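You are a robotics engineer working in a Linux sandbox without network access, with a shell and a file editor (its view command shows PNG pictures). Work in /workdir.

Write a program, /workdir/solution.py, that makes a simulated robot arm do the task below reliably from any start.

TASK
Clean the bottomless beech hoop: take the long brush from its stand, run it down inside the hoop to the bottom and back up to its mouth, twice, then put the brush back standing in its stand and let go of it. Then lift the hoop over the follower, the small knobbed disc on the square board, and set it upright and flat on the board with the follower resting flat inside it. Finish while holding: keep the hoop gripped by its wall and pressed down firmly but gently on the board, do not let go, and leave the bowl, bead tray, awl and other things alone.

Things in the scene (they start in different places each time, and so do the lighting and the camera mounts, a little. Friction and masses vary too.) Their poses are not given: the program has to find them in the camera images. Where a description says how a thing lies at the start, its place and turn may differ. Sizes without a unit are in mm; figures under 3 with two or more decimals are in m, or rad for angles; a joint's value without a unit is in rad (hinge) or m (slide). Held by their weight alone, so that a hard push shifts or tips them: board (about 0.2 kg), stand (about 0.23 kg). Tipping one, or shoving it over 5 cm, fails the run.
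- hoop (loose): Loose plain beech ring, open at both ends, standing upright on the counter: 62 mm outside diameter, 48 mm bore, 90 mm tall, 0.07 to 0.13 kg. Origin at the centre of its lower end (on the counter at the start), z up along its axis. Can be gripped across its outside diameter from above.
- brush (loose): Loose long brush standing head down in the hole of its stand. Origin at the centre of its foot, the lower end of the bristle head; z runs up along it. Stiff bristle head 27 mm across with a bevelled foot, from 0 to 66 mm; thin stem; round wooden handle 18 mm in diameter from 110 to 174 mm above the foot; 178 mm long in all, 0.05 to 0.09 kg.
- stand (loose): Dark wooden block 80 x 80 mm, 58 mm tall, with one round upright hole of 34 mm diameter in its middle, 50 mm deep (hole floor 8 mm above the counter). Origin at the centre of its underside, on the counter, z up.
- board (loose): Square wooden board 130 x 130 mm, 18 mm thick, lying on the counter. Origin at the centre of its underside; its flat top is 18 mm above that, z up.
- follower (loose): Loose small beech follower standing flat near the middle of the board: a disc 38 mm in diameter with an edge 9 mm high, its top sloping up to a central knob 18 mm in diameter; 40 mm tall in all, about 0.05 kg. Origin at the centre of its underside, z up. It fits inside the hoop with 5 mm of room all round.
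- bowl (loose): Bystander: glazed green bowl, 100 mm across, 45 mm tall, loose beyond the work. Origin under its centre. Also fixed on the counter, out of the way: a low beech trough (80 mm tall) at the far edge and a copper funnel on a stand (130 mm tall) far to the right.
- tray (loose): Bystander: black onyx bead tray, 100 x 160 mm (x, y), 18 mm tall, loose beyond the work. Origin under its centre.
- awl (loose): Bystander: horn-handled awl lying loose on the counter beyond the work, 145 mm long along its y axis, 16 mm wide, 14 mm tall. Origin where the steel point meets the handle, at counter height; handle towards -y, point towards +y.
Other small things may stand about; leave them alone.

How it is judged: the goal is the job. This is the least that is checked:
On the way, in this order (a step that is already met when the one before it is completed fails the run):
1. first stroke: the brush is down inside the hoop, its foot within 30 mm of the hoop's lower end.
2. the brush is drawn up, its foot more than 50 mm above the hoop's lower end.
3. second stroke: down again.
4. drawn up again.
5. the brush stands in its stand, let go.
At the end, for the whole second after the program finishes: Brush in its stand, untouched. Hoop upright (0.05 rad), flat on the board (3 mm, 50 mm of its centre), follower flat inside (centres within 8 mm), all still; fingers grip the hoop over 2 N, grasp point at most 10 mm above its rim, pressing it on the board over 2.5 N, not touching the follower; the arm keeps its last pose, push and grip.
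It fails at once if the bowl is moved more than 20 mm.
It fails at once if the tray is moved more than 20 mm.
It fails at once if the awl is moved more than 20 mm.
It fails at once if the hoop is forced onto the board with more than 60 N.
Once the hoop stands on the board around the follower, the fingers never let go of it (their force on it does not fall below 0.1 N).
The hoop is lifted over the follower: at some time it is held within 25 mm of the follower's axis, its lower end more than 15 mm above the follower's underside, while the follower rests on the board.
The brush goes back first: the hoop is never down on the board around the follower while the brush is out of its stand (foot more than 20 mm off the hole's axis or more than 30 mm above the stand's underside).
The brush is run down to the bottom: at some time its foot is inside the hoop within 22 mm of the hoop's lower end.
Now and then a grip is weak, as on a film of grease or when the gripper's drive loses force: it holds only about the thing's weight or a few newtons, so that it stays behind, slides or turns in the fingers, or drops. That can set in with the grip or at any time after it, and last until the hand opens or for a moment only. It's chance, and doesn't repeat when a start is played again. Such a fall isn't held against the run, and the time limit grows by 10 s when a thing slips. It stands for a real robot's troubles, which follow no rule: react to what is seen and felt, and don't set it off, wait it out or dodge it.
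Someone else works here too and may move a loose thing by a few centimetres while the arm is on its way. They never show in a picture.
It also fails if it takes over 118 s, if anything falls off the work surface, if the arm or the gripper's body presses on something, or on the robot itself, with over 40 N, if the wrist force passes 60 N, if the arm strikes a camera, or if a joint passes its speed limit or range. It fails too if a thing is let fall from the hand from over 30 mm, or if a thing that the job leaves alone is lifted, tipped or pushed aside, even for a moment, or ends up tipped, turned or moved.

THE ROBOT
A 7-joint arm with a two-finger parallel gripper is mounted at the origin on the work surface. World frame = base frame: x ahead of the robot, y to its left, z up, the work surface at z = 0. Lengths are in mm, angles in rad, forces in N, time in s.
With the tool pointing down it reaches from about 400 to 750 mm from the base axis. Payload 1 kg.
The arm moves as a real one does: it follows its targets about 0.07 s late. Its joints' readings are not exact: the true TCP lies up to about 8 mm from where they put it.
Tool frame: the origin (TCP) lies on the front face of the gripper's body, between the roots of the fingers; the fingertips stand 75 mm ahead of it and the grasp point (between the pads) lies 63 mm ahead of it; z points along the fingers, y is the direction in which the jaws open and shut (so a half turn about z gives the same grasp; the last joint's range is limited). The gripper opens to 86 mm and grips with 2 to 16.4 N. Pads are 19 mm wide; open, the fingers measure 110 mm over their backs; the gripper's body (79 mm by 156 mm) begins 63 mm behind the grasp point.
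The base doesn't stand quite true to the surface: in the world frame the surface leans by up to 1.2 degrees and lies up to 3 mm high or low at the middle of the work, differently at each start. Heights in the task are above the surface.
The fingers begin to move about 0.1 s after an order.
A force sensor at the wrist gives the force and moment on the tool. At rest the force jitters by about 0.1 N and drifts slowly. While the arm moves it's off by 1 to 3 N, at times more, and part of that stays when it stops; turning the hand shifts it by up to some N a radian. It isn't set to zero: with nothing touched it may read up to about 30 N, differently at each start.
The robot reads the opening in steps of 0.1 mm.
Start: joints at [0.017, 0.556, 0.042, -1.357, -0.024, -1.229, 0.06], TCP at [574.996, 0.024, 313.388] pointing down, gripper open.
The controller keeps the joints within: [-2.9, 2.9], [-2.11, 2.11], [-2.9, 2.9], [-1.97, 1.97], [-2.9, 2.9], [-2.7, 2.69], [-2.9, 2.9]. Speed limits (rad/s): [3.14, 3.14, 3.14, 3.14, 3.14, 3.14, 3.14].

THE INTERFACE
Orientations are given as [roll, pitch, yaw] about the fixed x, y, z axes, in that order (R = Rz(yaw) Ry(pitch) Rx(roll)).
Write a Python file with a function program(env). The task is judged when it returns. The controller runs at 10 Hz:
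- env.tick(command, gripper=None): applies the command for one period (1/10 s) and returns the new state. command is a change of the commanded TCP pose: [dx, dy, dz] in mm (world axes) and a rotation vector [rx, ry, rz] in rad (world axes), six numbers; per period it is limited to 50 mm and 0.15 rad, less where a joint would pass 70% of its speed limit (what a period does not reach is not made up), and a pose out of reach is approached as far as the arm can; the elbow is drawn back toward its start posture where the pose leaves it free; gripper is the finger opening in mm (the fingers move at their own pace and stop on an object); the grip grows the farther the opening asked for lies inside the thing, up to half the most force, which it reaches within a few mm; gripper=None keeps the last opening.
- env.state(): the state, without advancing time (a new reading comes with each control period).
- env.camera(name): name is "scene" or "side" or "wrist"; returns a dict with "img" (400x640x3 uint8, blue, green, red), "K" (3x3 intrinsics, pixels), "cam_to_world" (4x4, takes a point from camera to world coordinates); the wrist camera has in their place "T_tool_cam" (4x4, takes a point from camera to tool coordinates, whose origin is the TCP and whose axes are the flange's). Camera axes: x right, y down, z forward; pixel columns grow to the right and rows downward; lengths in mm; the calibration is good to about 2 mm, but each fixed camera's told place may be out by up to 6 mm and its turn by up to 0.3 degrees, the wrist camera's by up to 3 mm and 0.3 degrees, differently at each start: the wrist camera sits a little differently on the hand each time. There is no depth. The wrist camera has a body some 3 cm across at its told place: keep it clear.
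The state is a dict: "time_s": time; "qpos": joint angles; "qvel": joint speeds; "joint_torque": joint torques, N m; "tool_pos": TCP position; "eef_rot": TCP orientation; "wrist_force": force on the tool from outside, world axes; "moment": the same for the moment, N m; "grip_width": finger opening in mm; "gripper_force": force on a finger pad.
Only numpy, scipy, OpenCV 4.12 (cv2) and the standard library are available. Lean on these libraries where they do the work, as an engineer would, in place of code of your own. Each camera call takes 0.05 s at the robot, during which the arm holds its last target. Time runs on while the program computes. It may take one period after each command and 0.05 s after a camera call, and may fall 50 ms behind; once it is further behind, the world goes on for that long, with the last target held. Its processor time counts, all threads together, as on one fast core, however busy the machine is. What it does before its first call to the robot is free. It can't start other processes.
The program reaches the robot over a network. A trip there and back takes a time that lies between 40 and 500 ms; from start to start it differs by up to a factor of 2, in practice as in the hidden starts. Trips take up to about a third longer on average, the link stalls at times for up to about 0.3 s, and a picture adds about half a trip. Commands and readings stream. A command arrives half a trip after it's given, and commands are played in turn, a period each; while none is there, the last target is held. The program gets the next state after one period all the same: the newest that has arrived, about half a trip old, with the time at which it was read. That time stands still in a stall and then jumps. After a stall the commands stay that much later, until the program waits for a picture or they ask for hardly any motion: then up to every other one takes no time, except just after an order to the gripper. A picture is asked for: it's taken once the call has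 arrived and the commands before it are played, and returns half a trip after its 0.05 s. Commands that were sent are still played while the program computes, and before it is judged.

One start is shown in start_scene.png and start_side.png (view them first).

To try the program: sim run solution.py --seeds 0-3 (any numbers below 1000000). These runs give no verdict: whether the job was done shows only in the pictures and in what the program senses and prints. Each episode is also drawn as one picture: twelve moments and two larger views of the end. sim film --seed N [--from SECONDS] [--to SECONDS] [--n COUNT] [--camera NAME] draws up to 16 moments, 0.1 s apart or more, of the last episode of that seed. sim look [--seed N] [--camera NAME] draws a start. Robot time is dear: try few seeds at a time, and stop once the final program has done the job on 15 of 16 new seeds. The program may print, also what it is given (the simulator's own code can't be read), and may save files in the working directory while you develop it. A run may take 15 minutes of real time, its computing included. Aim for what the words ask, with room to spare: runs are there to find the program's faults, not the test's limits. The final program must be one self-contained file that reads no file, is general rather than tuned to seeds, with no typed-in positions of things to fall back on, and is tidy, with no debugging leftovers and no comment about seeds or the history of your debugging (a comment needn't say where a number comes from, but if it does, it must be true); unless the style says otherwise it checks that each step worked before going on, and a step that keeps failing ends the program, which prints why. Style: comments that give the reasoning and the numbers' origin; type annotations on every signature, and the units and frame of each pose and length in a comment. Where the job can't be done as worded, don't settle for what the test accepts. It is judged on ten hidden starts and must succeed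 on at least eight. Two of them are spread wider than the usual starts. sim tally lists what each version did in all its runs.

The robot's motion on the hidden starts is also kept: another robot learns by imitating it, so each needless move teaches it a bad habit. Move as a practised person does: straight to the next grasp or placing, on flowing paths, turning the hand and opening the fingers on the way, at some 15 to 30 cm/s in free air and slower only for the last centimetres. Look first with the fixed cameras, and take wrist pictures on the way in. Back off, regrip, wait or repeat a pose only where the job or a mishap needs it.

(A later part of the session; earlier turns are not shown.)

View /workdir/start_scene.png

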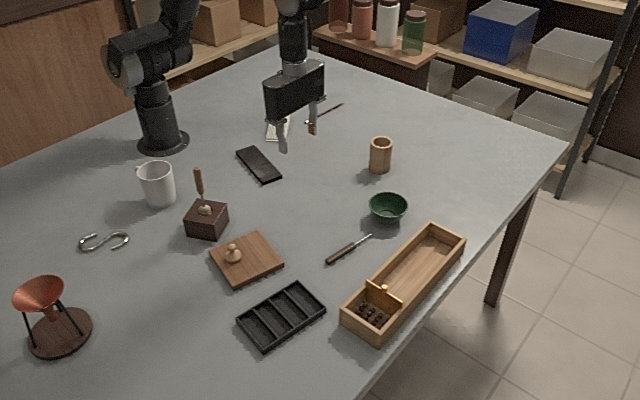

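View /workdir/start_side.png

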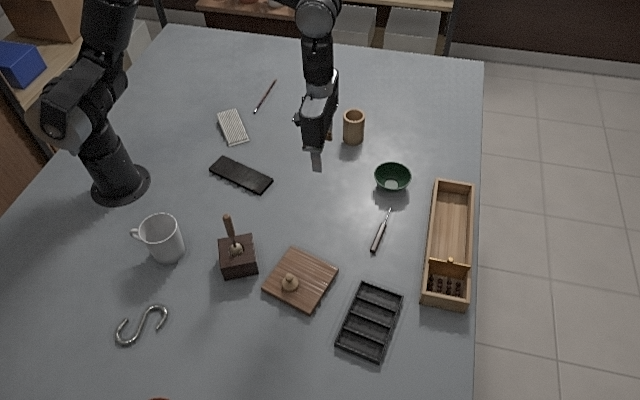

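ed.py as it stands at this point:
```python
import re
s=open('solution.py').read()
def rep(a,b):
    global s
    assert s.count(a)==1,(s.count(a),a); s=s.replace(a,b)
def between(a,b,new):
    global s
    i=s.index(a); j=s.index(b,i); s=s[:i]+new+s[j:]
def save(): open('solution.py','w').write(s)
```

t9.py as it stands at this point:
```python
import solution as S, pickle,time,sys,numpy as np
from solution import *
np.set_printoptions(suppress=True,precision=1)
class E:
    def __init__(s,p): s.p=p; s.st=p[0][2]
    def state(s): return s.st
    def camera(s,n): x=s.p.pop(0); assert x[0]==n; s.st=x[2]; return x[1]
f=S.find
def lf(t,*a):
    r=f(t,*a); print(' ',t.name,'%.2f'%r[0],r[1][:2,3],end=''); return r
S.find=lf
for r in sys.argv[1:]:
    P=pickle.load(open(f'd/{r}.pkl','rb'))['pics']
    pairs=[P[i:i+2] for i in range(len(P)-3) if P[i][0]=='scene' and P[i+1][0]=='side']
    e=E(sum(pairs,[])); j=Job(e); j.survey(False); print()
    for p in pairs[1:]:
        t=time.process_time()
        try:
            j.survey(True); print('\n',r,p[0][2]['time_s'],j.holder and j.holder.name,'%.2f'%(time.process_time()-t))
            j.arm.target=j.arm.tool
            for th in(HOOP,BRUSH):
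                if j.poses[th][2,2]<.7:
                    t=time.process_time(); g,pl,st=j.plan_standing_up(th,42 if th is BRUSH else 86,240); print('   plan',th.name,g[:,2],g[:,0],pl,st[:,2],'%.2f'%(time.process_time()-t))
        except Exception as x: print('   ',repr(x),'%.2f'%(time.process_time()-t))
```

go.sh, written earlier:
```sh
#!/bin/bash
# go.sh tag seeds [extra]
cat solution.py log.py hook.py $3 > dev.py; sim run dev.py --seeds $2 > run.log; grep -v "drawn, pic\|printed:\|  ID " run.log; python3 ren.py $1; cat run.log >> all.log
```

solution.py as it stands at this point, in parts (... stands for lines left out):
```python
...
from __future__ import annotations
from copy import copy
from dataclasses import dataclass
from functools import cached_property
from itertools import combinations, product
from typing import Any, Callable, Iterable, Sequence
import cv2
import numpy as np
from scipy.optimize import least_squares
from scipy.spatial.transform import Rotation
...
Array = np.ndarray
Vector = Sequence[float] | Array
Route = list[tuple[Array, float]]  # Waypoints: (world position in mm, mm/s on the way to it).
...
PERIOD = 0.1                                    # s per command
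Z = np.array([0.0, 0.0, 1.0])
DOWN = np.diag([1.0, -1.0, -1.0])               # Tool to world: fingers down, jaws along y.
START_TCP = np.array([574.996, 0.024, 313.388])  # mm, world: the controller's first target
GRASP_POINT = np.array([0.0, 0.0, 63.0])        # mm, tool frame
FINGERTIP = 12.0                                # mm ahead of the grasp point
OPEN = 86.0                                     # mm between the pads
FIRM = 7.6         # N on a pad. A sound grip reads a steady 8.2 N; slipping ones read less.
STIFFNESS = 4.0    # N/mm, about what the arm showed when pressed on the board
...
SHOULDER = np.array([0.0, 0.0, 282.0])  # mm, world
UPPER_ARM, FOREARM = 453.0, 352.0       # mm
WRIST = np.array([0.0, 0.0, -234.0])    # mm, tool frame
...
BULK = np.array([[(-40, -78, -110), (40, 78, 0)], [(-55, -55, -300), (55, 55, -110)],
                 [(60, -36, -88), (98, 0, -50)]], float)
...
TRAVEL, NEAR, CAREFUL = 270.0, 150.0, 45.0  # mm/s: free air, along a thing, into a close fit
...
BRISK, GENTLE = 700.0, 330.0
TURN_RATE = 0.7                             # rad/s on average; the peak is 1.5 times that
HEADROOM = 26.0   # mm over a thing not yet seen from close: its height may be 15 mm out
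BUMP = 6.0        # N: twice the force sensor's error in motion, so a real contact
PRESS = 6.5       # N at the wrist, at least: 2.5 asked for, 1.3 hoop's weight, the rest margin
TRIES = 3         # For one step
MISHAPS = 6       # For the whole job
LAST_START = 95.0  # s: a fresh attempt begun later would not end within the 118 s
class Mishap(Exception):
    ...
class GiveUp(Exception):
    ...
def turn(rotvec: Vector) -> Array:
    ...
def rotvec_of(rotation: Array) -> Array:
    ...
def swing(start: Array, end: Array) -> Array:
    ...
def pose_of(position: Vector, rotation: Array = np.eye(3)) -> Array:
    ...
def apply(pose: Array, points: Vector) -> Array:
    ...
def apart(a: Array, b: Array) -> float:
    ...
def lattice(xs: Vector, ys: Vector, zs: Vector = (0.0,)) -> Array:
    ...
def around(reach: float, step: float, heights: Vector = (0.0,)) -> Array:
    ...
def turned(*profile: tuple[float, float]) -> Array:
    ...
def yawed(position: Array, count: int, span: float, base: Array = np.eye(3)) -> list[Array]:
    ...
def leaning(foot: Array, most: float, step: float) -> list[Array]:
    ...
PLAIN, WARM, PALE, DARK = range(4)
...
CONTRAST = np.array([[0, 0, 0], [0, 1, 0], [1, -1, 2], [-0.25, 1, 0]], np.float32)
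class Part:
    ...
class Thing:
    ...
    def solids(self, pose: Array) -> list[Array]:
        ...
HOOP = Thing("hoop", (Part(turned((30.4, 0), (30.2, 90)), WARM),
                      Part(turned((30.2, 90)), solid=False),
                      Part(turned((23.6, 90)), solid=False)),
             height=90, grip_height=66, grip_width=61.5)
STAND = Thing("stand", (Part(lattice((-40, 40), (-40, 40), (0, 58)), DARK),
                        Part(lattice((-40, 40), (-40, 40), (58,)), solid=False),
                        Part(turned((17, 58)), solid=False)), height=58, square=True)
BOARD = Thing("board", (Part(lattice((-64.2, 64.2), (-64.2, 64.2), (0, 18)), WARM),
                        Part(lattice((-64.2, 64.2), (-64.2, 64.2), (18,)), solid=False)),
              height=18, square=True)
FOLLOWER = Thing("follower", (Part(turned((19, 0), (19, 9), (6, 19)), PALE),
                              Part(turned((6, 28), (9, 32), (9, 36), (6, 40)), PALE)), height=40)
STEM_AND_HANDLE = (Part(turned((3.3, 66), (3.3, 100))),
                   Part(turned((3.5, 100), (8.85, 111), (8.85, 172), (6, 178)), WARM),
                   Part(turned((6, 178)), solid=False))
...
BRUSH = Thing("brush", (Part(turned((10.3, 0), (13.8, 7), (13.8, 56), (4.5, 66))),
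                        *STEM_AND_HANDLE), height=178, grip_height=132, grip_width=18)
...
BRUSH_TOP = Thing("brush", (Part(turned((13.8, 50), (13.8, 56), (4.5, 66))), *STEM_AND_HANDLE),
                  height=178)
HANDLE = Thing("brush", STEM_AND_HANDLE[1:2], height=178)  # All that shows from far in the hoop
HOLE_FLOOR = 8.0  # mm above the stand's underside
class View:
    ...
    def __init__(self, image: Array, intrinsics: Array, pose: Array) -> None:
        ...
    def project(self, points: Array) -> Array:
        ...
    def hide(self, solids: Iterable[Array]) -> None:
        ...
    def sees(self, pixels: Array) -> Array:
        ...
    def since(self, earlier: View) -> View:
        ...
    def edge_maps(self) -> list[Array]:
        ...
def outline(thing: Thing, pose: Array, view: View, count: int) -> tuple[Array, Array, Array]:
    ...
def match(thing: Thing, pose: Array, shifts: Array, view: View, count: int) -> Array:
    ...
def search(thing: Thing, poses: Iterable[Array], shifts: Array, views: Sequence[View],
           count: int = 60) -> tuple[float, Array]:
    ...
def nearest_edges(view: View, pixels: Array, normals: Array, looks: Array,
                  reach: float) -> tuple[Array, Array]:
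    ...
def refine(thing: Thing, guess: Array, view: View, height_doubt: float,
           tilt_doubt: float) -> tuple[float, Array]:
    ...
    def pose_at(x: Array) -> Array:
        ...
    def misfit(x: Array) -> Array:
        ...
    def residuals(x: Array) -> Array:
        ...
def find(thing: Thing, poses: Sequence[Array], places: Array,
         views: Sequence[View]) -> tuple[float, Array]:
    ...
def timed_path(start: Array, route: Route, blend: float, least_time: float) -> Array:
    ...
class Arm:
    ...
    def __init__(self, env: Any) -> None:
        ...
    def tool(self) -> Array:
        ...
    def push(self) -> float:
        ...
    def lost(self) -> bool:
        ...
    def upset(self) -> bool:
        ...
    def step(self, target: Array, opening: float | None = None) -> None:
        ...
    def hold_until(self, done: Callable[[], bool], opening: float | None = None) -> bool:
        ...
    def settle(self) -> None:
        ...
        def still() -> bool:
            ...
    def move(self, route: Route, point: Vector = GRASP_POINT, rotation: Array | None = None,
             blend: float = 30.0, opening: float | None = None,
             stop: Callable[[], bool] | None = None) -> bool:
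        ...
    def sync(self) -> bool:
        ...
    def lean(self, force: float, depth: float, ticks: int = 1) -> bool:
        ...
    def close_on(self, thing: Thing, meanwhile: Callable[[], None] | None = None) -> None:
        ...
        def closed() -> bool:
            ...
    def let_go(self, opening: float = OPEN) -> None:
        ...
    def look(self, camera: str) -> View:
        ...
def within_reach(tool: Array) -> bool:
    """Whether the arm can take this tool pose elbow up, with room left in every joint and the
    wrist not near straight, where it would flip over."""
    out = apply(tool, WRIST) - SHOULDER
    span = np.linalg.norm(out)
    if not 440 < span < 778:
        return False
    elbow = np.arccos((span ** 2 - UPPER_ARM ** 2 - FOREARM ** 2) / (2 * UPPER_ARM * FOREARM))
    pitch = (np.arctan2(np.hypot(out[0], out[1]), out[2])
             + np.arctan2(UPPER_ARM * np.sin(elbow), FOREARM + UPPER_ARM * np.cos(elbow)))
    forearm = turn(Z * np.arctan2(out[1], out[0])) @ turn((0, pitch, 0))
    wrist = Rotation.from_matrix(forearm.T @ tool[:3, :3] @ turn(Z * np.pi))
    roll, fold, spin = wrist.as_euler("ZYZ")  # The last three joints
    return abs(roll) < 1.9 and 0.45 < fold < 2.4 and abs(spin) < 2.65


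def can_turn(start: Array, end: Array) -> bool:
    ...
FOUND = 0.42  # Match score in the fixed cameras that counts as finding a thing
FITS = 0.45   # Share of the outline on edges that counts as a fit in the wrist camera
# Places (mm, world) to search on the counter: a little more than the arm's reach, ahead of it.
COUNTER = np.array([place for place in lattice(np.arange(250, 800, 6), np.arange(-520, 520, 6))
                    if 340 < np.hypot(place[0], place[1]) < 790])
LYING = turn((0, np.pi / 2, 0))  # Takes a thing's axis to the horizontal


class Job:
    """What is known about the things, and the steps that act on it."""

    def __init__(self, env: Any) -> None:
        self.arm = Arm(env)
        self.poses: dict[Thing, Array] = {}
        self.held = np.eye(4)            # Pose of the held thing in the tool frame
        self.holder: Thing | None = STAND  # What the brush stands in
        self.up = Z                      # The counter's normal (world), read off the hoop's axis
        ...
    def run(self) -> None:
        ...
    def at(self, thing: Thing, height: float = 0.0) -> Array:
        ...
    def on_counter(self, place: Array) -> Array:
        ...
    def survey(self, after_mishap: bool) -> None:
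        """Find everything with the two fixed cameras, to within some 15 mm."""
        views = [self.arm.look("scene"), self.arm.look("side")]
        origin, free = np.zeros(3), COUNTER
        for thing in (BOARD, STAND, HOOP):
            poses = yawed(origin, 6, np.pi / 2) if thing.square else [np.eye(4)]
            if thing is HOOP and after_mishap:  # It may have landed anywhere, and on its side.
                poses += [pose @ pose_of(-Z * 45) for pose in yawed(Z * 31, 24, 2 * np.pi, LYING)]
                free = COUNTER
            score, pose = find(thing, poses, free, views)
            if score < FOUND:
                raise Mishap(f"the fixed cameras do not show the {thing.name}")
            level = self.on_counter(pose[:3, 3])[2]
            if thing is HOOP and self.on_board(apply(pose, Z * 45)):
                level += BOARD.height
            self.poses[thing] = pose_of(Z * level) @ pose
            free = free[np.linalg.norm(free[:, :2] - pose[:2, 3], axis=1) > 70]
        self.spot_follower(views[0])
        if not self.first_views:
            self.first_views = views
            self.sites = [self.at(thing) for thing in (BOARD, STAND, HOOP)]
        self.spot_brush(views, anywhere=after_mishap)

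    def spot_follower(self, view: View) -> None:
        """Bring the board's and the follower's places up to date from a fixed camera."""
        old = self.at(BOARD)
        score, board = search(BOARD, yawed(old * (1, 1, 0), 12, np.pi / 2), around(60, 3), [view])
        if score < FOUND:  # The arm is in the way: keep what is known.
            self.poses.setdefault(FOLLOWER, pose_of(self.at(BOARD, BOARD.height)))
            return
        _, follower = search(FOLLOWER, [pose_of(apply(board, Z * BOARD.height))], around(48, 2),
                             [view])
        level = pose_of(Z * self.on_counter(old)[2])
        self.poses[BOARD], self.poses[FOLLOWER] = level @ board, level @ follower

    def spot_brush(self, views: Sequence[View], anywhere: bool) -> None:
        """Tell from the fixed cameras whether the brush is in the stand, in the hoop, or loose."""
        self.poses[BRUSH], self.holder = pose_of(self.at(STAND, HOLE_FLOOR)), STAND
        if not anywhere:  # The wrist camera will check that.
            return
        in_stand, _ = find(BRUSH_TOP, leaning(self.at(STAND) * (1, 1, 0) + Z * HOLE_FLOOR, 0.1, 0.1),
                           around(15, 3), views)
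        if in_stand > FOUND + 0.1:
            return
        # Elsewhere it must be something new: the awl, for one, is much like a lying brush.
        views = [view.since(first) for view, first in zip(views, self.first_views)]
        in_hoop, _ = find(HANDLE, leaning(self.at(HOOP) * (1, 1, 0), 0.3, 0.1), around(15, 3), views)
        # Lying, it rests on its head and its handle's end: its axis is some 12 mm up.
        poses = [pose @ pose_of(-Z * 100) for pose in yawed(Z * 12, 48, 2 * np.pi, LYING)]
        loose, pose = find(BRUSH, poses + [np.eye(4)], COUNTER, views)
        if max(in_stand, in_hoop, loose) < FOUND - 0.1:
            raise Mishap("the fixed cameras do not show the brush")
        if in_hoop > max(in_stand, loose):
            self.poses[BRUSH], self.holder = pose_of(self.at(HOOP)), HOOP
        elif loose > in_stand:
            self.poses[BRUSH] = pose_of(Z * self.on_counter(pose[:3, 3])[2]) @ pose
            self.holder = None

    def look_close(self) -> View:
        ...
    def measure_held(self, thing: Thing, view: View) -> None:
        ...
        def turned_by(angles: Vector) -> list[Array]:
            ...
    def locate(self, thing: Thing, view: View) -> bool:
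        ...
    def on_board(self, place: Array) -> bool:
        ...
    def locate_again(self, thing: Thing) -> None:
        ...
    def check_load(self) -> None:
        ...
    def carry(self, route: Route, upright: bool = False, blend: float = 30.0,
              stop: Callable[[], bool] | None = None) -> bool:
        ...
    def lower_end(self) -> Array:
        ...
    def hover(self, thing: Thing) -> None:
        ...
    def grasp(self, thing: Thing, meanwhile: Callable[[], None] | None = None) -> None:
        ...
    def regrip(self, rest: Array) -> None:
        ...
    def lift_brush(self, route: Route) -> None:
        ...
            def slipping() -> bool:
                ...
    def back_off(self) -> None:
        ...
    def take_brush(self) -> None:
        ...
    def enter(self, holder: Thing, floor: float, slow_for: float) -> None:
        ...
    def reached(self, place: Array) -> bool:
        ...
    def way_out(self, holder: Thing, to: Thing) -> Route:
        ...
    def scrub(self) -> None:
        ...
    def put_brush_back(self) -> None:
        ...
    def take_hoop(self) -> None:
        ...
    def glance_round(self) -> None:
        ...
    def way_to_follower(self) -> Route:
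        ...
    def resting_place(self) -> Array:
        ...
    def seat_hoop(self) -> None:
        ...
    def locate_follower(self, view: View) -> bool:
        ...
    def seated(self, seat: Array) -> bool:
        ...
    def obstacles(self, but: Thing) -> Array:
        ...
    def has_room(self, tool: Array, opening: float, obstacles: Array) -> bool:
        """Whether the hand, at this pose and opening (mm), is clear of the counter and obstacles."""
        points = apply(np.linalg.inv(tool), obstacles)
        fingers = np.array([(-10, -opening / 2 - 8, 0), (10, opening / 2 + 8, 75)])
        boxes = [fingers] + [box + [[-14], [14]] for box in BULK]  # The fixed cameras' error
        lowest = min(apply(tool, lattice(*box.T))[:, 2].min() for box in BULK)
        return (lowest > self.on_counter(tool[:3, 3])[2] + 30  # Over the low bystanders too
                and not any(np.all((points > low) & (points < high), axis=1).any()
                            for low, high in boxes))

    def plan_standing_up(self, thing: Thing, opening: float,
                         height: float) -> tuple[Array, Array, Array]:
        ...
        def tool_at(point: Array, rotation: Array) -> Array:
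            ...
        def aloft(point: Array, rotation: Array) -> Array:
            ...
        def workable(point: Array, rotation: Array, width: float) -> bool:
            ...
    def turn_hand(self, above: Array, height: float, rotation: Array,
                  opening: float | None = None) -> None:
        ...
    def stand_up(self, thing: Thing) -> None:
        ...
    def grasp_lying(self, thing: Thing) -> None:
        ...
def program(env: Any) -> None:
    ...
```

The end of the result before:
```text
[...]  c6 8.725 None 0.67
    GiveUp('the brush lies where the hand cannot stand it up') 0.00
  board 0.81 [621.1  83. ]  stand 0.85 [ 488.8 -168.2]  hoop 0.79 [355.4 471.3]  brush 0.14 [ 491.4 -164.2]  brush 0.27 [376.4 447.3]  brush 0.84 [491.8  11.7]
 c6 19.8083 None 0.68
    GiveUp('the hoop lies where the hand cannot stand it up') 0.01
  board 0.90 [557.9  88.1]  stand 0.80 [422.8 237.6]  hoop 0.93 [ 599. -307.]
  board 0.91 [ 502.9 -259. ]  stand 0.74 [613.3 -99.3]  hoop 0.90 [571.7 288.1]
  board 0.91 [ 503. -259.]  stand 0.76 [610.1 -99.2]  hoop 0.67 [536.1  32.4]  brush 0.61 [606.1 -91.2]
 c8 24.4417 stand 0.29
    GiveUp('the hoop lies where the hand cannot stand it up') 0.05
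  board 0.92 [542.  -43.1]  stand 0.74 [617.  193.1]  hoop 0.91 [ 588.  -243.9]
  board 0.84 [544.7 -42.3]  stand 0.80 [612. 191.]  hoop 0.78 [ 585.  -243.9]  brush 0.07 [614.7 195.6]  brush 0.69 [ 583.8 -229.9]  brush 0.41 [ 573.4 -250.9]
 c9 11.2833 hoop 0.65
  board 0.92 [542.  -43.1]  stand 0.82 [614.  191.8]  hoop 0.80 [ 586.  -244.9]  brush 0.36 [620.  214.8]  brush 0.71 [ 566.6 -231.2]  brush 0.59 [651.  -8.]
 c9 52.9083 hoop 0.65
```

```bash
cd /workdir; cat > p6.py <<'E'
from ed import *
between('''            poses = yawed(origin, 6''',"            if score < FOUND:\n                raise Mishap(f\"the fixed",'''            poses = yawed(origin, 6 if thing.square else 1, np.pi / 2)
            if thing is HOOP and after_mishap:  # It may have landed anywhere, and on its side.
                lying = [pose @ pose_of(-Z * 45) for pose in yawed(Z * 31, 24, 2 * np.pi, LYING)]
                score, pose = find_either(HOOP, lying, views)
            else:
                score, pose = find(thing, poses, free, views)
''')
rep('''        loose, pose = find(BRUSH, poses + [np.eye(4)], COUNTER, views)''','''        loose, pose = find_either(BRUSH, lying, views)''')
rep("poses = [pose @ pose_of(-Z * 100)","lying = [pose @ pose_of(-Z * 100)")
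rep('''

class Job:''','''

def find_either(thing: Thing, lying: Sequence[Array], views: Sequence[View]) -> tuple[float, Array]:
    """Find a thing anywhere on the counter, standing or in one of the `lying` poses. To one camera
    the two look much alike, so lying has to match clearly better."""
    standing, fallen = find(thing, [np.eye(4)], COUNTER, views), find(thing, lying, COUNTER, views)
    return fallen if fallen[0] > standing[0] + 0.05 else standing


class Job:''')
save()
E
python3 p6.py; python3 - <<'E'
import sys; sys.path.insert(0,'/workdir')
from solution import *
print(within_reach(pose_of(START_TCP,DOWN)), within_reach(pose_of((500,140,80),DOWN)))
for h in np.arange(0,6.2,.785):
  print([int(within_reach(pose_of(np.array((500,140,17))-R@GRASP_POINT,R))) for s in(.7,.5,.3,.1) for R in [turn(Z*h)@turn((0,-s,0))@DOWN]])
E
OPENBLAS_NUM_THREADS=1 python3 t9.py c1 c2 c6 c7 c8 c9
```

```text
True True
[0, 0, 0, 0]
[0, 0, 0, 1]
[1, 1, 1, 1]
[1, 1, 1, 1]
[0, 0, 0, 0]
[0, 0, 0, 0]
[1, 1, 1, 1]
[1, 1, 1, 1]
  board 0.86 [596.  236.1]  stand 0.78 [621.3 -28.7]  hoop 0.92 [ 594. -293.]
  board 0.87 [596. 236.]  stand 0.85 [621.2 -28.8]  hoop 0.92 [ 594. -296.]  hoop 0.76 [ 621.1 -308.4]  brush 0.12 [612.2 -51.8]  brush 0.18 [ 608. -291.]  brush 0.36 [ 463.9 -158.2]  brush 0.73 [ 679.1 -180.8]
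 c1 7.2 None 0.69
    GiveUp('the brush lies where the hand cannot stand it up') 0.00
  board 0.80 [ 589.9 -268.4]  stand 0.73 [520.7 374.1]  hoop 0.94 [472.4  22.9]
  board 0.80 [ 589.9 -268.4]  stand 0.77 [526.7 373.2]  hoop 0.85 [535.1 -92.5]  hoop 0.69 [ 561.  -102.6]  brush 0.77 [524.  373.6]
 c2 26.9083 stand 0.27
  board 0.81 [621.1  84. ]  stand 0.77 [ 489.6 -170.4]  hoop 0.77 [470.2 206. ]
  board 0.81 [622.1  84. ]  stand 0.85 [ 488.7 -169.1]  hoop 0.90 [470.5 219.1]  hoop 0.73 [483.8 201.9]  brush 0.15 [ 491.5 -163. ]  brush 0.24 [483.1 202.2]  brush 0.30 [314.4 450.1]  brush 0.79 [493.    8.9]
 c6 8.725 None 0.62
    GiveUp('the brush lies where the hand cannot stand it up') 0.00
  board 0.81 [621.1  83. ]  stand 0.85 [ 488.8 -168.2]  hoop 0.45 [247.2 245.6]  hoop 0.79 [355.4 471.3]  brush 0.14 [ 491.4 -164.2]  brush 0.27 [376.4 447.3]  brush 0.17 [343.3 304. ]  brush 0.84 [491.8  11.7]
 c6 19.8083 None 0.59
    GiveUp('the hoop lies where the hand cannot stand it up') 0.01
  board 0.90 [557.9  88.1]  stand 0.80 [422.8 237.6]  hoop 0.93 [ 599. -307.]
  board 0.91 [ 502.9 -259. ]  stand 0.74 [613.3 -99.3]  hoop 0.90 [571.7 288.1]
  board 0.91 [ 503. -259.]  stand 0.76 [610.1 -99.2]  hoop 0.84 [515.5  49.1]  hoop 0.67 [536.1  32.4]  brush 0.61 [606.1 -91.2]
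 c8 24.4417 stand 0.31
  board 0.92 [542.  -43.1]  stand 0.74 [617.  193.1]  hoop 0.91 [ 588.  -243.9]
  board 0.84 [544.7 -42.3]  stand 0.80 [612. 191.]  hoop 0.78 [ 585.  -243.9]  hoop 0.70 [ 613.5 -259.9]  brush 0.07 [614.7 195.6]  brush 0.69 [ 583.8 -229.9]  brush 0.45 [ 586.9 -248.6]  brush 0.41 [ 573.4 -250.9]
 c9 11.2833 hoop 0.61
  board 0.92 [542.  -43.1]  stand 0.82 [614.  191.8]  hoop 0.80 [ 586.  -244.9]  hoop 0.70 [642.6 242. ]  brush 0.36 [620.  214.8]  brush 0.71 [ 566.6 -231.2]  brush 0.47 [ 583.  -247.5]  brush 0.59 [651.  -8.]
 c9 52.9083 hoop 0.61
```

```bash
cd /workdir; cat >> t9.py <<'E'
E
cat > t10.py <<'E'
import sys; sys.argv=sys.argv[:1]+['c6']
import solution as S
w=S.within_reach; h=S.Job.has_room; c=S.can_turn; N=[0]
def hr(self,t,o,ob):
    r=h(self,t,o,ob)
    if N[0]<60: N[0]+=1; print('room',r,t[:3,3],t[:3,2],min(S.apply(t,S.lattice(*b.T))[:,2].min() for b in S.BULK))
    return r
def ct(a,b):
    r=c(a,b)
    if N[0]<60: print('turn',r,a[:3,3],b[:3,3],b[:3,0])
    return r
S.Job.has_room=hr; S.can_turn=ct
exec(open('t9.py').read())
E
python3 t10.py | cut -c1-150 | head -60
```

```text
  board 0.81 [621.1  84. ]  stand 0.77 [ 489.6 -170.4]  hoop 0.77 [470.2 206. ]
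  board 0.81 [622.1  84. ]  stand 0.85 [ 488.7 -169.1]  hoop 0.90 [470.5 219.1]  hoop 0.73 [483.8 201.9]  brush 0.15 [ 491.5 -163. ]  brush 0.24 [483.
 c6 8.725 None 2.56
room False [515.5 180.   65.2] [-0.1 -0.6 -0.8] 39.41635030941513
room False [514.2 169.7  72.3] [-0.1 -0.5 -0.9] 53.11067985492537
room False [512.7 158.2  77.2] [-0.  -0.3 -1. ] 65.3653905484596
room False [511.  146.   79.7] [-0.  -0.1 -1. ] 75.6919257466425
room False [515.5 180.   65.2] [-0.1 -0.6 -0.8] 39.41635030941513
room False [514.2 169.7  72.3] [-0.1 -0.5 -0.9] 53.11067985492537
room False [512.7 158.2  77.2] [-0.  -0.3 -1. ] 65.3653905484596
room False [511.  146.   79.7] [-0.  -0.1 -1. ] 75.6919257466425
    GiveUp('the brush lies where the hand cannot stand it up') 0.03
  board 0.81 [621.1  83. ]  stand 0.85 [ 488.8 -168.2]  hoop 0.45 [247.2 245.6]  hoop 0.79 [355.4 471.3]  brush 0.14 [ 491.4 -164.2]  brush 0.27 [376.
 c6 19.8083 None 2.30
room True [285.5 452.6  93.7] [ 0.1  0.  -1. ] 89.6919257466425
room True [281.7 451.5 133.5] [ 0.1  0.  -1. ] 129.4920923577635
room True [277.8 450.5 173.3] [ 0.1  0.  -1. ] 169.29225896888457
turn True [508.7 256.8 303. ] [285.5 452.6 302.7] [1.  0.3 0.1]
room False [570.1  14.4  72.3] [-0.3 -1.  -0.1] -20.229232116154947
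room False [537.7  14.4  72.3] [ 0.3 -1.  -0.1] -20.22923211615492
room False [ 570.1 -106.7   72.3] [-0.3  1.  -0.1] -20.229232116154947
room False [ 537.7 -106.7   72.3] [ 0.3  1.  -0.1] -20.229232116154947
room False [509.6 -90.5  72.3] [ 0.7  0.7 -0.1] -20.229232116154947
room True [285.5 452.6  93.7] [ 0.1  0.  -1. ] 89.6919257466425
room True [281.7 451.5 133.5] [ 0.1  0.  -1. ] 129.4920923577635
room True [277.8 450.5 173.3] [ 0.1  0.  -1. ] 169.29225896888457
turn False [508.7 256.8 303. ] [285.5 452.6 302.7] [-1.  -0.3 -0.1]
    GiveUp('the hoop lies where the hand cannot stand it up') 0.03
```

```bash
cd /workdir; cat > p7.py <<'E'
from ed import *
rep("0.45 < fold","0.35 < fold")
rep("[[-14], [14]]","[[-10], [10]]")
between("def find_either","class Job:","")
rep('''                lying = [pose @ pose_of(-Z * 45) for pose in yawed(Z * 31, 24, 2 * np.pi, LYING)]
                score, pose = find_either(HOOP, lying, views)''','''                score, pose = self.find_fallen(HOOP, 31, views, views)''')
rep('''        views = [view.since(first) for view, first in zip(views, self.first_views)]
''','''        views = self.changes(views)
''')
between("        # Lying, it rests","        if max(in_stand",'''        # Lying, it rests on its head and its handle's end: its axis is some 12 mm up.
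        loose, pose = self.find_fallen(BRUSH, 12, views, views)
''')
rep("self.find_fallen(HOOP, 31, views, views)","self.find_fallen(HOOP, 31, views, self.changes(views))")
rep('''    def spot_follower(''','''    def changes(self, views: Sequence[View]) -> list[View]:
        """The fixed cameras' views without the edges that were there at the start."""
        return [view.since(first) for view, first in zip(views, self.first_views)] or list(views)

    @staticmethod
    def find_fallen(thing: Thing, axis_height: float, views: Sequence[View],
                    changes: Sequence[View]) -> tuple[float, Array]:
        """Find a thing anywhere on the counter, standing or else newly lying with its axis at this
        height (mm). To one camera the two look much alike, so lying has to match clearly better."""
        lying = [pose @ pose_of(-Z * thing.height / 2)
                 for pose in yawed(Z * axis_height, 48, 2 * np.pi, LYING)]
        standing = find(thing, [np.eye(4)], COUNTER, views)
        fallen = find(thing, lying, COUNTER, changes)
        return fallen if fallen[0] > standing[0] + 0.05 else standing

    def spot_follower(''')
rep('''                free = COUNTER
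            score''','''            score''') if '''                free = COUNTER
            score''' in __import__('ed').s else None
save()
E
python3 p7.py;OPENBLAS_NUM_THREADS=1 python3 t9.py c1 c6 c8 c9; cat inj0.py > inj.py; cat >> inj.py <<'E'
SPEC={0:('brush','drop',lambda n,xy,z:xy>30),
10:('brush','drop',lambda n,xy,z:xy>550 and n>40 and z>100),
11:('hoop','drop',lambda n,xy,z:xy>330),
13:('brush','drop',lambda n,xy,z:xy>250)}
E
./go.sh c 0,10,11,13 inj.py | cut -c1-150
```

```text
  board 0.86 [596.  236.1]  stand 0.78 [621.3 -28.7]  hoop 0.92 [ 594. -293.]
  board 0.87 [596. 236.]  stand 0.85 [621.2 -28.8]  hoop 0.92 [ 594. -296.]  hoop 0.32 [285.7 234.6]  brush 0.12 [612.2 -51.8]  brush 0.18 [ 608. -291.]  brush 0.36 [ 463.9 -158.2]  brush 0.71 [ 679.1 -181.9]
 c1 7.2 None 0.77
    GiveUp('the brush lies where the hand cannot stand it up') 0.00
  board 0.81 [621.1  84. ]  stand 0.77 [ 489.6 -170.4]  hoop 0.77 [470.2 206. ]
  board 0.81 [622.1  84. ]  stand 0.85 [ 488.7 -169.1]  hoop 0.90 [470.5 219.1]  hoop 0.49 [490.3 213. ]  brush 0.15 [ 491.5 -163. ]  brush 0.24 [483.1 202.2]  brush 0.30 [314.4 450.1]  brush 0.79 [494.4   9.7]
 c6 8.725 None 0.71
    GiveUp('the brush lies where the hand cannot stand it up') 0.00
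  board 0.81 [621.1  83. ]  stand 0.85 [ 488.8 -168.2]  hoop 0.45 [247.2 245.6]  hoop 0.77 [356.5 471.1]  brush 0.14 [ 491.4 -164.2]  brush 0.26 [375.7 447.1]  brush 0.17 [343.3 304. ]  brush 0.84 [492.1  10.7]
 c6 19.8083 None 0.73
    GiveUp('the hoop lies where the hand cannot stand it up') 0.01
  board 0.91 [ 502.9 -259. ]  stand 0.74 [613.3 -99.3]  hoop 0.90 [571.7 288.1]
  board 0.91 [ 503. -259.]  stand 0.76 [610.1 -99.2]  hoop 0.84 [515.5  49.1]  hoop 0.73 [520.2  20.8]  brush 0.61 [606.1 -91.2]
 c8 24.4417 stand 0.36
  board 0.92 [542.  -43.1]  stand 0.74 [617.  193.1]  hoop 0.91 [ 588.  -243.9]
  board 0.84 [544.7 -42.3]  stand 0.80 [612. 191.]  hoop 0.78 [ 585.  -243.9]  hoop 0.46 [273.7 244.6]  brush 0.07 [614.7 195.6]  brush 0.69 [ 583.8 -229.9]  brush 0.45 [ 586.9 -248.6]  brush 0.40 [ 574.6 -252.2]
 c9 11.2833 hoop 0.67
  board 0.92 [542.  -43.1]  stand 0.82 [614.  191.8]  hoop 0.80 [ 586.  -244.9]  hoop 0.46 [273.7 244.6]  brush 0.36 [620.  214.8]  brush 0.71 [ 566.6 -231.2]  brush 0.47 [ 583.  -247.5]  brush 0.59 [651.7  -8.5]
 c9 52.9083 hoop 0.66
seed 0: ran (72.58 s, 1.38 s of it while the program computed)
  peaks (forces smoothed over 0.04 s; joint_speed as a share of its limit): {'wrist_N': 7.73, 'joint_speed': 0.42}
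      3.3 stand    q0.91 [521.4 313.3   0.8] [ 7. -1.] tool [  4.4   9.  286.4] [7. 1.] err [ 0.2 -0.9  0.2]
      3.3 brush    q0.76 [520.3 314.7   8.9] [ 10. -21.] tool [  3.3   7.5 278.3] [10. 21.] err [ 0.2 -0.9  0.2]
      INJECT drop at 6.5 [  2.8 -41.6 107. ]
    7.5 s: the brush slipped out of the fingers
      find board 0.93 [623.1 -17.1   0. ] [0. 0. 1.]
      find stand 0.90 [519. 321.   0.] [0. 0. 1.]
      find hoop 0.92 [ 563.2 -312.1    0. ] [0. 0. 1.]
      find hoop 0.31 [331. 470.  31.] [1. 0. 0.]
      find brush 0.10 [528.7 316.5   8. ] [-0.1  0.   1. ]
      find brush 0.07 [ 572.5 -318.     0. ] [ 0.2 -0.2  1. ]
      find brush 0.33 [394.1 239.9   0. ] [0. 0. 1.]
      find brush 0.77 [518.1 207.1  12. ] [ 0.1 -1.   0. ]
    9.3 s: the brush lies on its side, standing it up
      15.8 brush    q0.86 [534.8 202.4   9.9] [  46. -999.] tool [ 94.1  16.3 225.9] [-747.  -85.] err [-0.1 -0.1  0. ]
      29.9 brush    q0.89 [569.2 155.5  25.8] [-12.  17.] tool [ 97.2   0.8 152.6] [-753.   -9.] err [ 0.  -0.1  0.2]
      29.9 brush    q0.87 [569.  156.5  26.1] [-11.   8.] tool [ 97.7   0.7 151.8] [-759.   -9.] err [ 0.  -0.1  0.2]
      41.7 brush    q0.88 [566.3 166.3  -4. ] [6. 4.] tool [ -2.7 -11.7 284.8] [ 8. -5.] err [ 0.1 -0.2  1. ]
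      47.6 brush    q0.88 [ 563.8 -311.8  124. ] [2. 6.] tool [  0.3   0.7 188.5] [ 3. -6.] err [0.2 0.9 0.7]
      47.6 hoop     q0.91 [ 567.4 -303.1   -6.4] [  3. -17.] tool [  3.8  -7.9 318.9] [ 4. 16.] err [0.2 0.9 0.7]
      55.8 brush    q0.93 [519.1 321.2  85. ] [  0. -19.] tool [  0.4   0.4 188.9] [ 0. -5.] err [-0.  -0.2  0.5]
      55.8 brush    q0.94 [519.2 321.3  85.3] [  1. -19.] tool [  0.5   0.3 188.5] [ 1. -4.] err [-0.  -0.2  0.5]
      55.8 stand    q0.98 [520.9 314.1   0.5] [ 10. -14.] tool [  2.2   9.5 273.1] [10. -9.] err [-0.  -0.2  0.5]
      61.6 hoop     q0.95 [ 566.4 -304.7   -5.4] [ 13. -23.] tool [ -1.4   3.4 190.6] [11.  6.] err [0.3 1.  0.6]
      glance 0.78
      65.5 hoop     q0.91 [588.9 -85.3  76.5] [ 12. -17.] tool [ -1.1   0.2 129.5] [-0. -6.] err [-0.1 -0.7  0.3]
      65.5 board    q1.00 [625.2 -15.8  -2.6] [  8. -22.] tool [ 36.  -67.5 209.7] [-5. -1.] err [-0.1 -0.7  0.3]
      65.5 follower q0.77 [632.6 -36.   14.2] [ 11. -23.] tool [ 43.2 -47.7 192.4] [-2.  0.] err [-0.1 -0.7  0.3]
      69.3 hoop     q0.72 [633.4 -35.9  15.1] [ 12. -15.] tool [ -1.3   0.8 129.6] [  1. -14.] err [0.7 0.7 2.1]
    Done: the hoop stands round the follower, pressed with 8.8 N.
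seed 10: ran (41.32 s, 1.72 s of it while the program computed)
  peaks (forces smoothed over 0.04 s; joint_speed as a share of its limit): {'wrist_N': 14.46, 'joint_speed': 0.3}
      3.0 stand    q0.85 [607.3 287.   -4. ] [15.  3.] tool [ -3.    4.2 291.7] [16. -3.] err [ 0.3 -0.8  0.8]
      3.0 brush    q0.76 [607.1 289.1   4. ] [ 26. -17.] tool [ -3.3   2.1 283.7] [27. 17.] err [ 0.3 -0.8  0.8]
      INJECT drop at 8.3 [ -15.9 -575.8  112. ]
      9.0 brush    q0.24 [ 592.  -307.3  116.6] [-21. -21.] tool [ -2.4   4.3 195.2] [-20.  20.] err [0.1 1.  0.8]
      9.1 brush    q0.35 [ 614.2 -308.7   87.2] [-139.   -5.] tool [ 19.7   5.8 224.6] [-138.    4.] err [0.1 1.  0.8]
      9.1 hoop     q0.91 [ 594.3 -298.4   -8.2] [ 16. -15.] tool [ -0.4  -4.5 320. ] [17. 14.] err [0.1 1.  0.8]
    9.8 s: the brush slipped out of the fingers
      find board 0.70 [439.9  44.    0. ] [0. 0. 1.]
      find stand 0.90 [609.7 291.9   0. ] [0. 0. 1.]
      find hoop 0.84 [ 593.5 -304.     0. ] [0. 0. 1.]
      find hoop 0.36 [283.7 246.6  31. ] [-0.8  0.6  0. ]
      find brush 0.07 [611.6 290.9   8. ] [0.1 0.  1. ]
      find brush 0.58 [ 592.5 -292.     0. ] [ 0.  -0.3  1. ]
      find brush 0.28 [ 490. -170.    0.] [0. 0. 1.]
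      find brush 0.40 [392.1 378.3  12. ] [-1.   0.1  0. ]
      14.1 hoop     q0.89 [ 593.9 -299.3   -7.6] [ 17. -14.] tool [  3.1  -2.2 279.3] [2. 1.] err [ 0.4 -0.2  1. ]
      14.4 brush    q0.87 [ 591.3 -297.2   -7.8] [  18. -268.] tool [  0.6  -4.3 279.6] [  4. 256.] err [ 0.4 -0.2  1. ]
      26.0 brush    q0.86 [609.9 296.3  82.7] [  2. -34.] tool [  0.   -5.2 193.2] [-15.  20.] err [ 0.  -0.7  0.8]
      26.0 brush    q0.84 [609.9 296.2  80.9] [ -6. -35.] tool [  0.1  -5.  195. ] [-23.  21.] err [ 0.  -0.7  0.8]
      26.0 stand    q0.97 [606.3 288.1  -4.4] [ 21. -12.] tool [ -2.1   4.3 280.2] [ 4. -2.] err [ 0.  -0.7  0.8]
      31.6 hoop     q0.90 [ 594.7 -289.8   -7.3] [ 23. -20.] tool [  0.9  -7.6 191.4] [7. 6.] err [0.5 1.2 0.6]
      glance 0.76
      35.8 hoop     q0.75 [398.3  27.9  74. ] [  3. -19.] tool [  0.7  -3.2 128.8] [-13.  -3.] err [1.7 0.8 3.1]
      35.8 board    q0.98 [430.4  40.5  -5.8] [ 23. -19.] tool [ 34.1 -13.9 208.3] [ 8. -3.] err [1.7 0.8 3.1]
      35.8 follower q0.66 [422.6  69.5  12.5] [ 21. -19.] tool [ 26.  -43.3 190.7] [ 5. -3.] err [1.7 0.8 3.1]
      38.2 hoop     q0.64 [421.5  68.2  16.3] [33. -1.] tool [ -1.7  -1.5 129.7] [ -0. -24.] err [1.1 0.2 1.7]
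    Done: the hoop stands round the follower, pressed with 15.8 N.
seed 11: ran (41.88 s, 2.15 s of it while the program computed)
  peaks (forces smoothed over 0.04 s; joint_speed as a share of its limit): {'wrist_N': 7.88, 'joint_speed': 0.25}
      2.0 stand    q0.76 [459.  -55.2  -8.1] [-1. -1.] tool [ -2.4  -7.3 296. ] [1. 1.] err [0.8 0.7 0.9]
      2.0 brush    q0.78 [458.  -55.5  -0. ] [-0.  2.] tool [ -3.3  -7.  287.9] [ 2. -2.] err [0.8 0.7 0.9]
      7.1 brush    q0.90 [612.3 277.2 116.2] [-8.  6.] tool [  0.5   0.6 195.6] [-7. -5.] err [-0.2 -1.   0.8]
      7.1 brush    q0.92 [612.4 277.2 116.8] [-5.  7.] tool [  0.6   0.6 195. ] [-5. -6.] err [-0.2 -1.   0.8]
      7.2 hoop     q0.96 [607.7 288.3  -9.6] [ 9. 10.] tool [ -4.2 -10.6 321.4] [10. -9.] err [-0.2 -1.   0.8]
      14.4 brush    q0.91 [460.3 -53.8  76.8] [2. 6.] tool [  0.4   0.2 195.9] [-8. -3.] err [0.9 1.1 1.8]
      14.4 brush    q0.90 [460.5 -53.7  77.8] [5. 7.] tool [  0.6   0.2 195. ] [-5. -3.] err [0.9 1.1 1.8]
      14.4 stand    q0.82 [456.5 -56.4  -9.6] [12. 21.] tool [ -2.6   2.6 282.5] [  2. -18.] err [0.9 1.1 1.8]
      19.1 hoop     q0.90 [606.  289.9 -10.6] [13.  9.] tool [ -0.7  -2.3 191.8] [3. 1.] err [-0.4 -0.2 -0.1]
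      glance 0.75
      INJECT drop at 22.5 [ -39.5 -342.5   79.9]
    22.9 s: weak grip on the hoop, gripping again
    23.4 s: the hoop slipped out of the fingers
      find board 0.90 [ 455.1 -367.9    0. ] [0. 0. 1.]
      find stand 0.51 [459.7 -64.9   0. ] [0. 0. 1.]
      find hoop 0.92 [548.1 -95.9   0. ] [0. 0. 1.]
      find hoop 0.82 [ 570.1 -114.9   31. ] [-0.8  0.6  0. ]
      find brush 0.41 [445.7 -62.9   8. ] [0.1 0.  1. ]
      find brush 0.47 [540.  -95.9   0. ] [ 0.  -0.3  1. ]
      find brush 0.29 [ 552.5 -138.4    0. ] [0. 0. 1.]
      find brush 0.30 [437. 426.  12.] [-0.3  1.   0. ]
      27.6 hoop     q0.95 [545.1 -88.   -6.6] [5. 5.] tool [ -0.6  -9.8 275.9] [-7.  5.] err [-0.   0.1  0.9]
      27.8 brush    q0.32 [554.7 -80.   -5.9] [221.  21.] tool [  9.  -17.9 275.1] [210. -11.] err [-0.   0.1  0.9]
    27.6 s: the wrist camera does not show the brush
      find board 0.90 [ 454.  -367.9    0. ] [0. 0. 1.]
      find stand 0.57 [457.9 -62.1   0. ] [0. 0. 1.]
      find hoop 0.92 [548.1 -95.9   0. ] [0. 0. 1.]
      find hoop 0.81 [ 569.9 -115.1   31. ] [-0.8  0.6  0. ]
      find brush 0.70 [457.8 -60.3   8. ] [0. 0. 1.]
      31.6 hoop     q0.90 [544.9 -87.9  -7.6] [7. 7.] tool [ -4.1  -8.9 193.4] [ 5. -2.] err [ 1.  -0.2  1.3]
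      glance 0.44
      35.8 hoop     q0.80 [ 392.7 -321.6   71.4] [9. 3.] tool [ -0.3  -0.7 128.3] [2. 4.] err [ 1.   0.7 -0.3]
      35.8 board    q0.98 [ 453.8 -360.5   -6.5] [0. 7.] tool [ 61.3  37.9 206. ] [-7. -0.] err [ 1.   0.7 -0.3]
      35.8 follower q0.90 [ 429.2 -373.7   11.3] [1. 6.] tool [ 36.5  51.1 188.5] [-5.  0.] err [ 1.   0.7 -0.3]
      38.9 hoop     q0.83 [ 430.2 -374.1   11.7] [-3. 10.] tool [  0.4  -0.7 128.7] [-8.  2.] err [ 0.3 -0.2  1.8]
    Done: the hoop stands round the follower, pressed with 8.6 N.
seed 13: ran (64.54 s, 1.28 s of it while the program computed)
  peaks (forces smoothed over 0.04 s; joint_speed as a share of its limit): {'wrist_N': 7.31, 'joint_speed': 0.35}; upsets: ['hoop was moved 32 mm at 
      2.7 stand    q0.76 [521.6 286.2  -6.8] [12. -3.] tool [ -6.4  -4.6 294.3] [13.  3.] err [ 0.2 -0.8  0.4]
      2.7 brush    q0.80 [522.1 289.2   1.2] [  9. -15.] tool [ -5.9  -7.6 286.2] [10. 14.] err [ 0.2 -0.8  0.4]
      INJECT drop at 6.6 [  17.8 -273.   114.8]
    7.6 s: the brush slipped out of the fingers
      find board 0.92 [631.2 107.9   0. ] [0. 0. 1.]
      find stand 0.92 [526. 288.   0.] [0. 0. 1.]
      find hoop 0.92 [ 544. -333.    0.] [0. 0. 1.]
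      find hoop 0.79 [ 571.5 -346.5   31. ] [-0.9  0.5  0. ]
      find brush 0.07 [524.9 283.7   8. ] [0.1 0.  1. ]
      find brush 0.74 [ 540. -306.    0.] [0.2 0.2 1. ]
      find brush 0.39 [ 574.2 -345.8    0. ] [0. 0. 1.]
      find brush 0.87 [537.6 -63.   12. ] [-0. -1.  0.]
    9.2 s: the brush lies on its side, standing it up
      15.2 brush    q0.81 [539.8 -59.    4.8] [   17. -1000.] tool [119.9   2.9 208.4] [-879.   15.] err [-0.3 -0.3 -0. ]
      26.2 brush    q0.93 [ 554.8 -148.    19.9] [ -5. -47.] tool [116.    1.  123.2] [-899.   -5.] err [0.2 0.  0.3]
      26.2 brush    q0.87 [ 554.6 -148.3   18.8] [  1. -76.] tool [116.8   0.8 124. ] [-911.    1.] err [0.2 0.  0.3]
      36.1 brush    q0.89 [ 556.4 -155.8   -9.1] [  8. -22.] tool [  2.5  -2.7 282.1] [10. 23.] err [ 0.  -0.2  0.9]
      40.6 brush    q0.57 [ 541.9 -332.4  107.5] [5. 9.] tool [ -2.8   0.6 196.9] [  6. -10.] err [0.6 1.1 0.3]
      40.6 brush    q0.88 [ 543.3 -331.4  109.5] [-24. -13.] tool [ -1.4  -0.4 194.9] [-23.  12.] err [0.6 1.1 0.3]
      40.7 hoop     q0.95 [ 547.9 -325.1   -3.4] [12. -9.] tool [  3.1  -6.6 307.9] [12.  8.] err [0.6 1.1 0.3]
      48.6 brush    q0.93 [528.  289.2  85.4] [ 31. -14.] tool [  0.2  -1.7 187.2] [-4. 17.] err [-0.1 -0.2  0.6]
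      48.7 stand    q0.95 [522.4 288.3  -1.9] [19. -7.] tool [ -2.3  -1.1 274.6] [-16.  10.] err [-0.1 -0.2  0.6]
      54.2 hoop     q0.89 [ 546.8 -325.8   -4.4] [16. -8.] tool [ -1.1   2.1 192.7] [ 6. -1.] err [0.3 1.  0.7]
      glance 0.75
      58.3 hoop     q0.86 [588.7  68.9  70.9] [ 15. -10.] tool [ -1.3  -0.1 129.5] [-1.  2.] err [-0.3 -0.6  0.6]
      58.3 board    q0.98 [629.  111.2  -4.7] [ 24. -10.] tool [ 40.2 -41.8 204.8] [8. 2.] err [-0.3 -0.6  0.6]
      58.4 follower q0.62 [621.1 124.9  13.5] [7. 0.] tool [ 32.  -55.6 186.9] [-9. -8.] err [-0.3 -0.6  0.6]
      61.6 hoop     q0.73 [621.9 125.2  14.5] [18. -8.] tool [ -1.4   0.  129.6] [3. 2.] err [0.6 0.4 2. ]
    Done: the hoop stands round the follower, pressed with 7.9 N.
4 run
```

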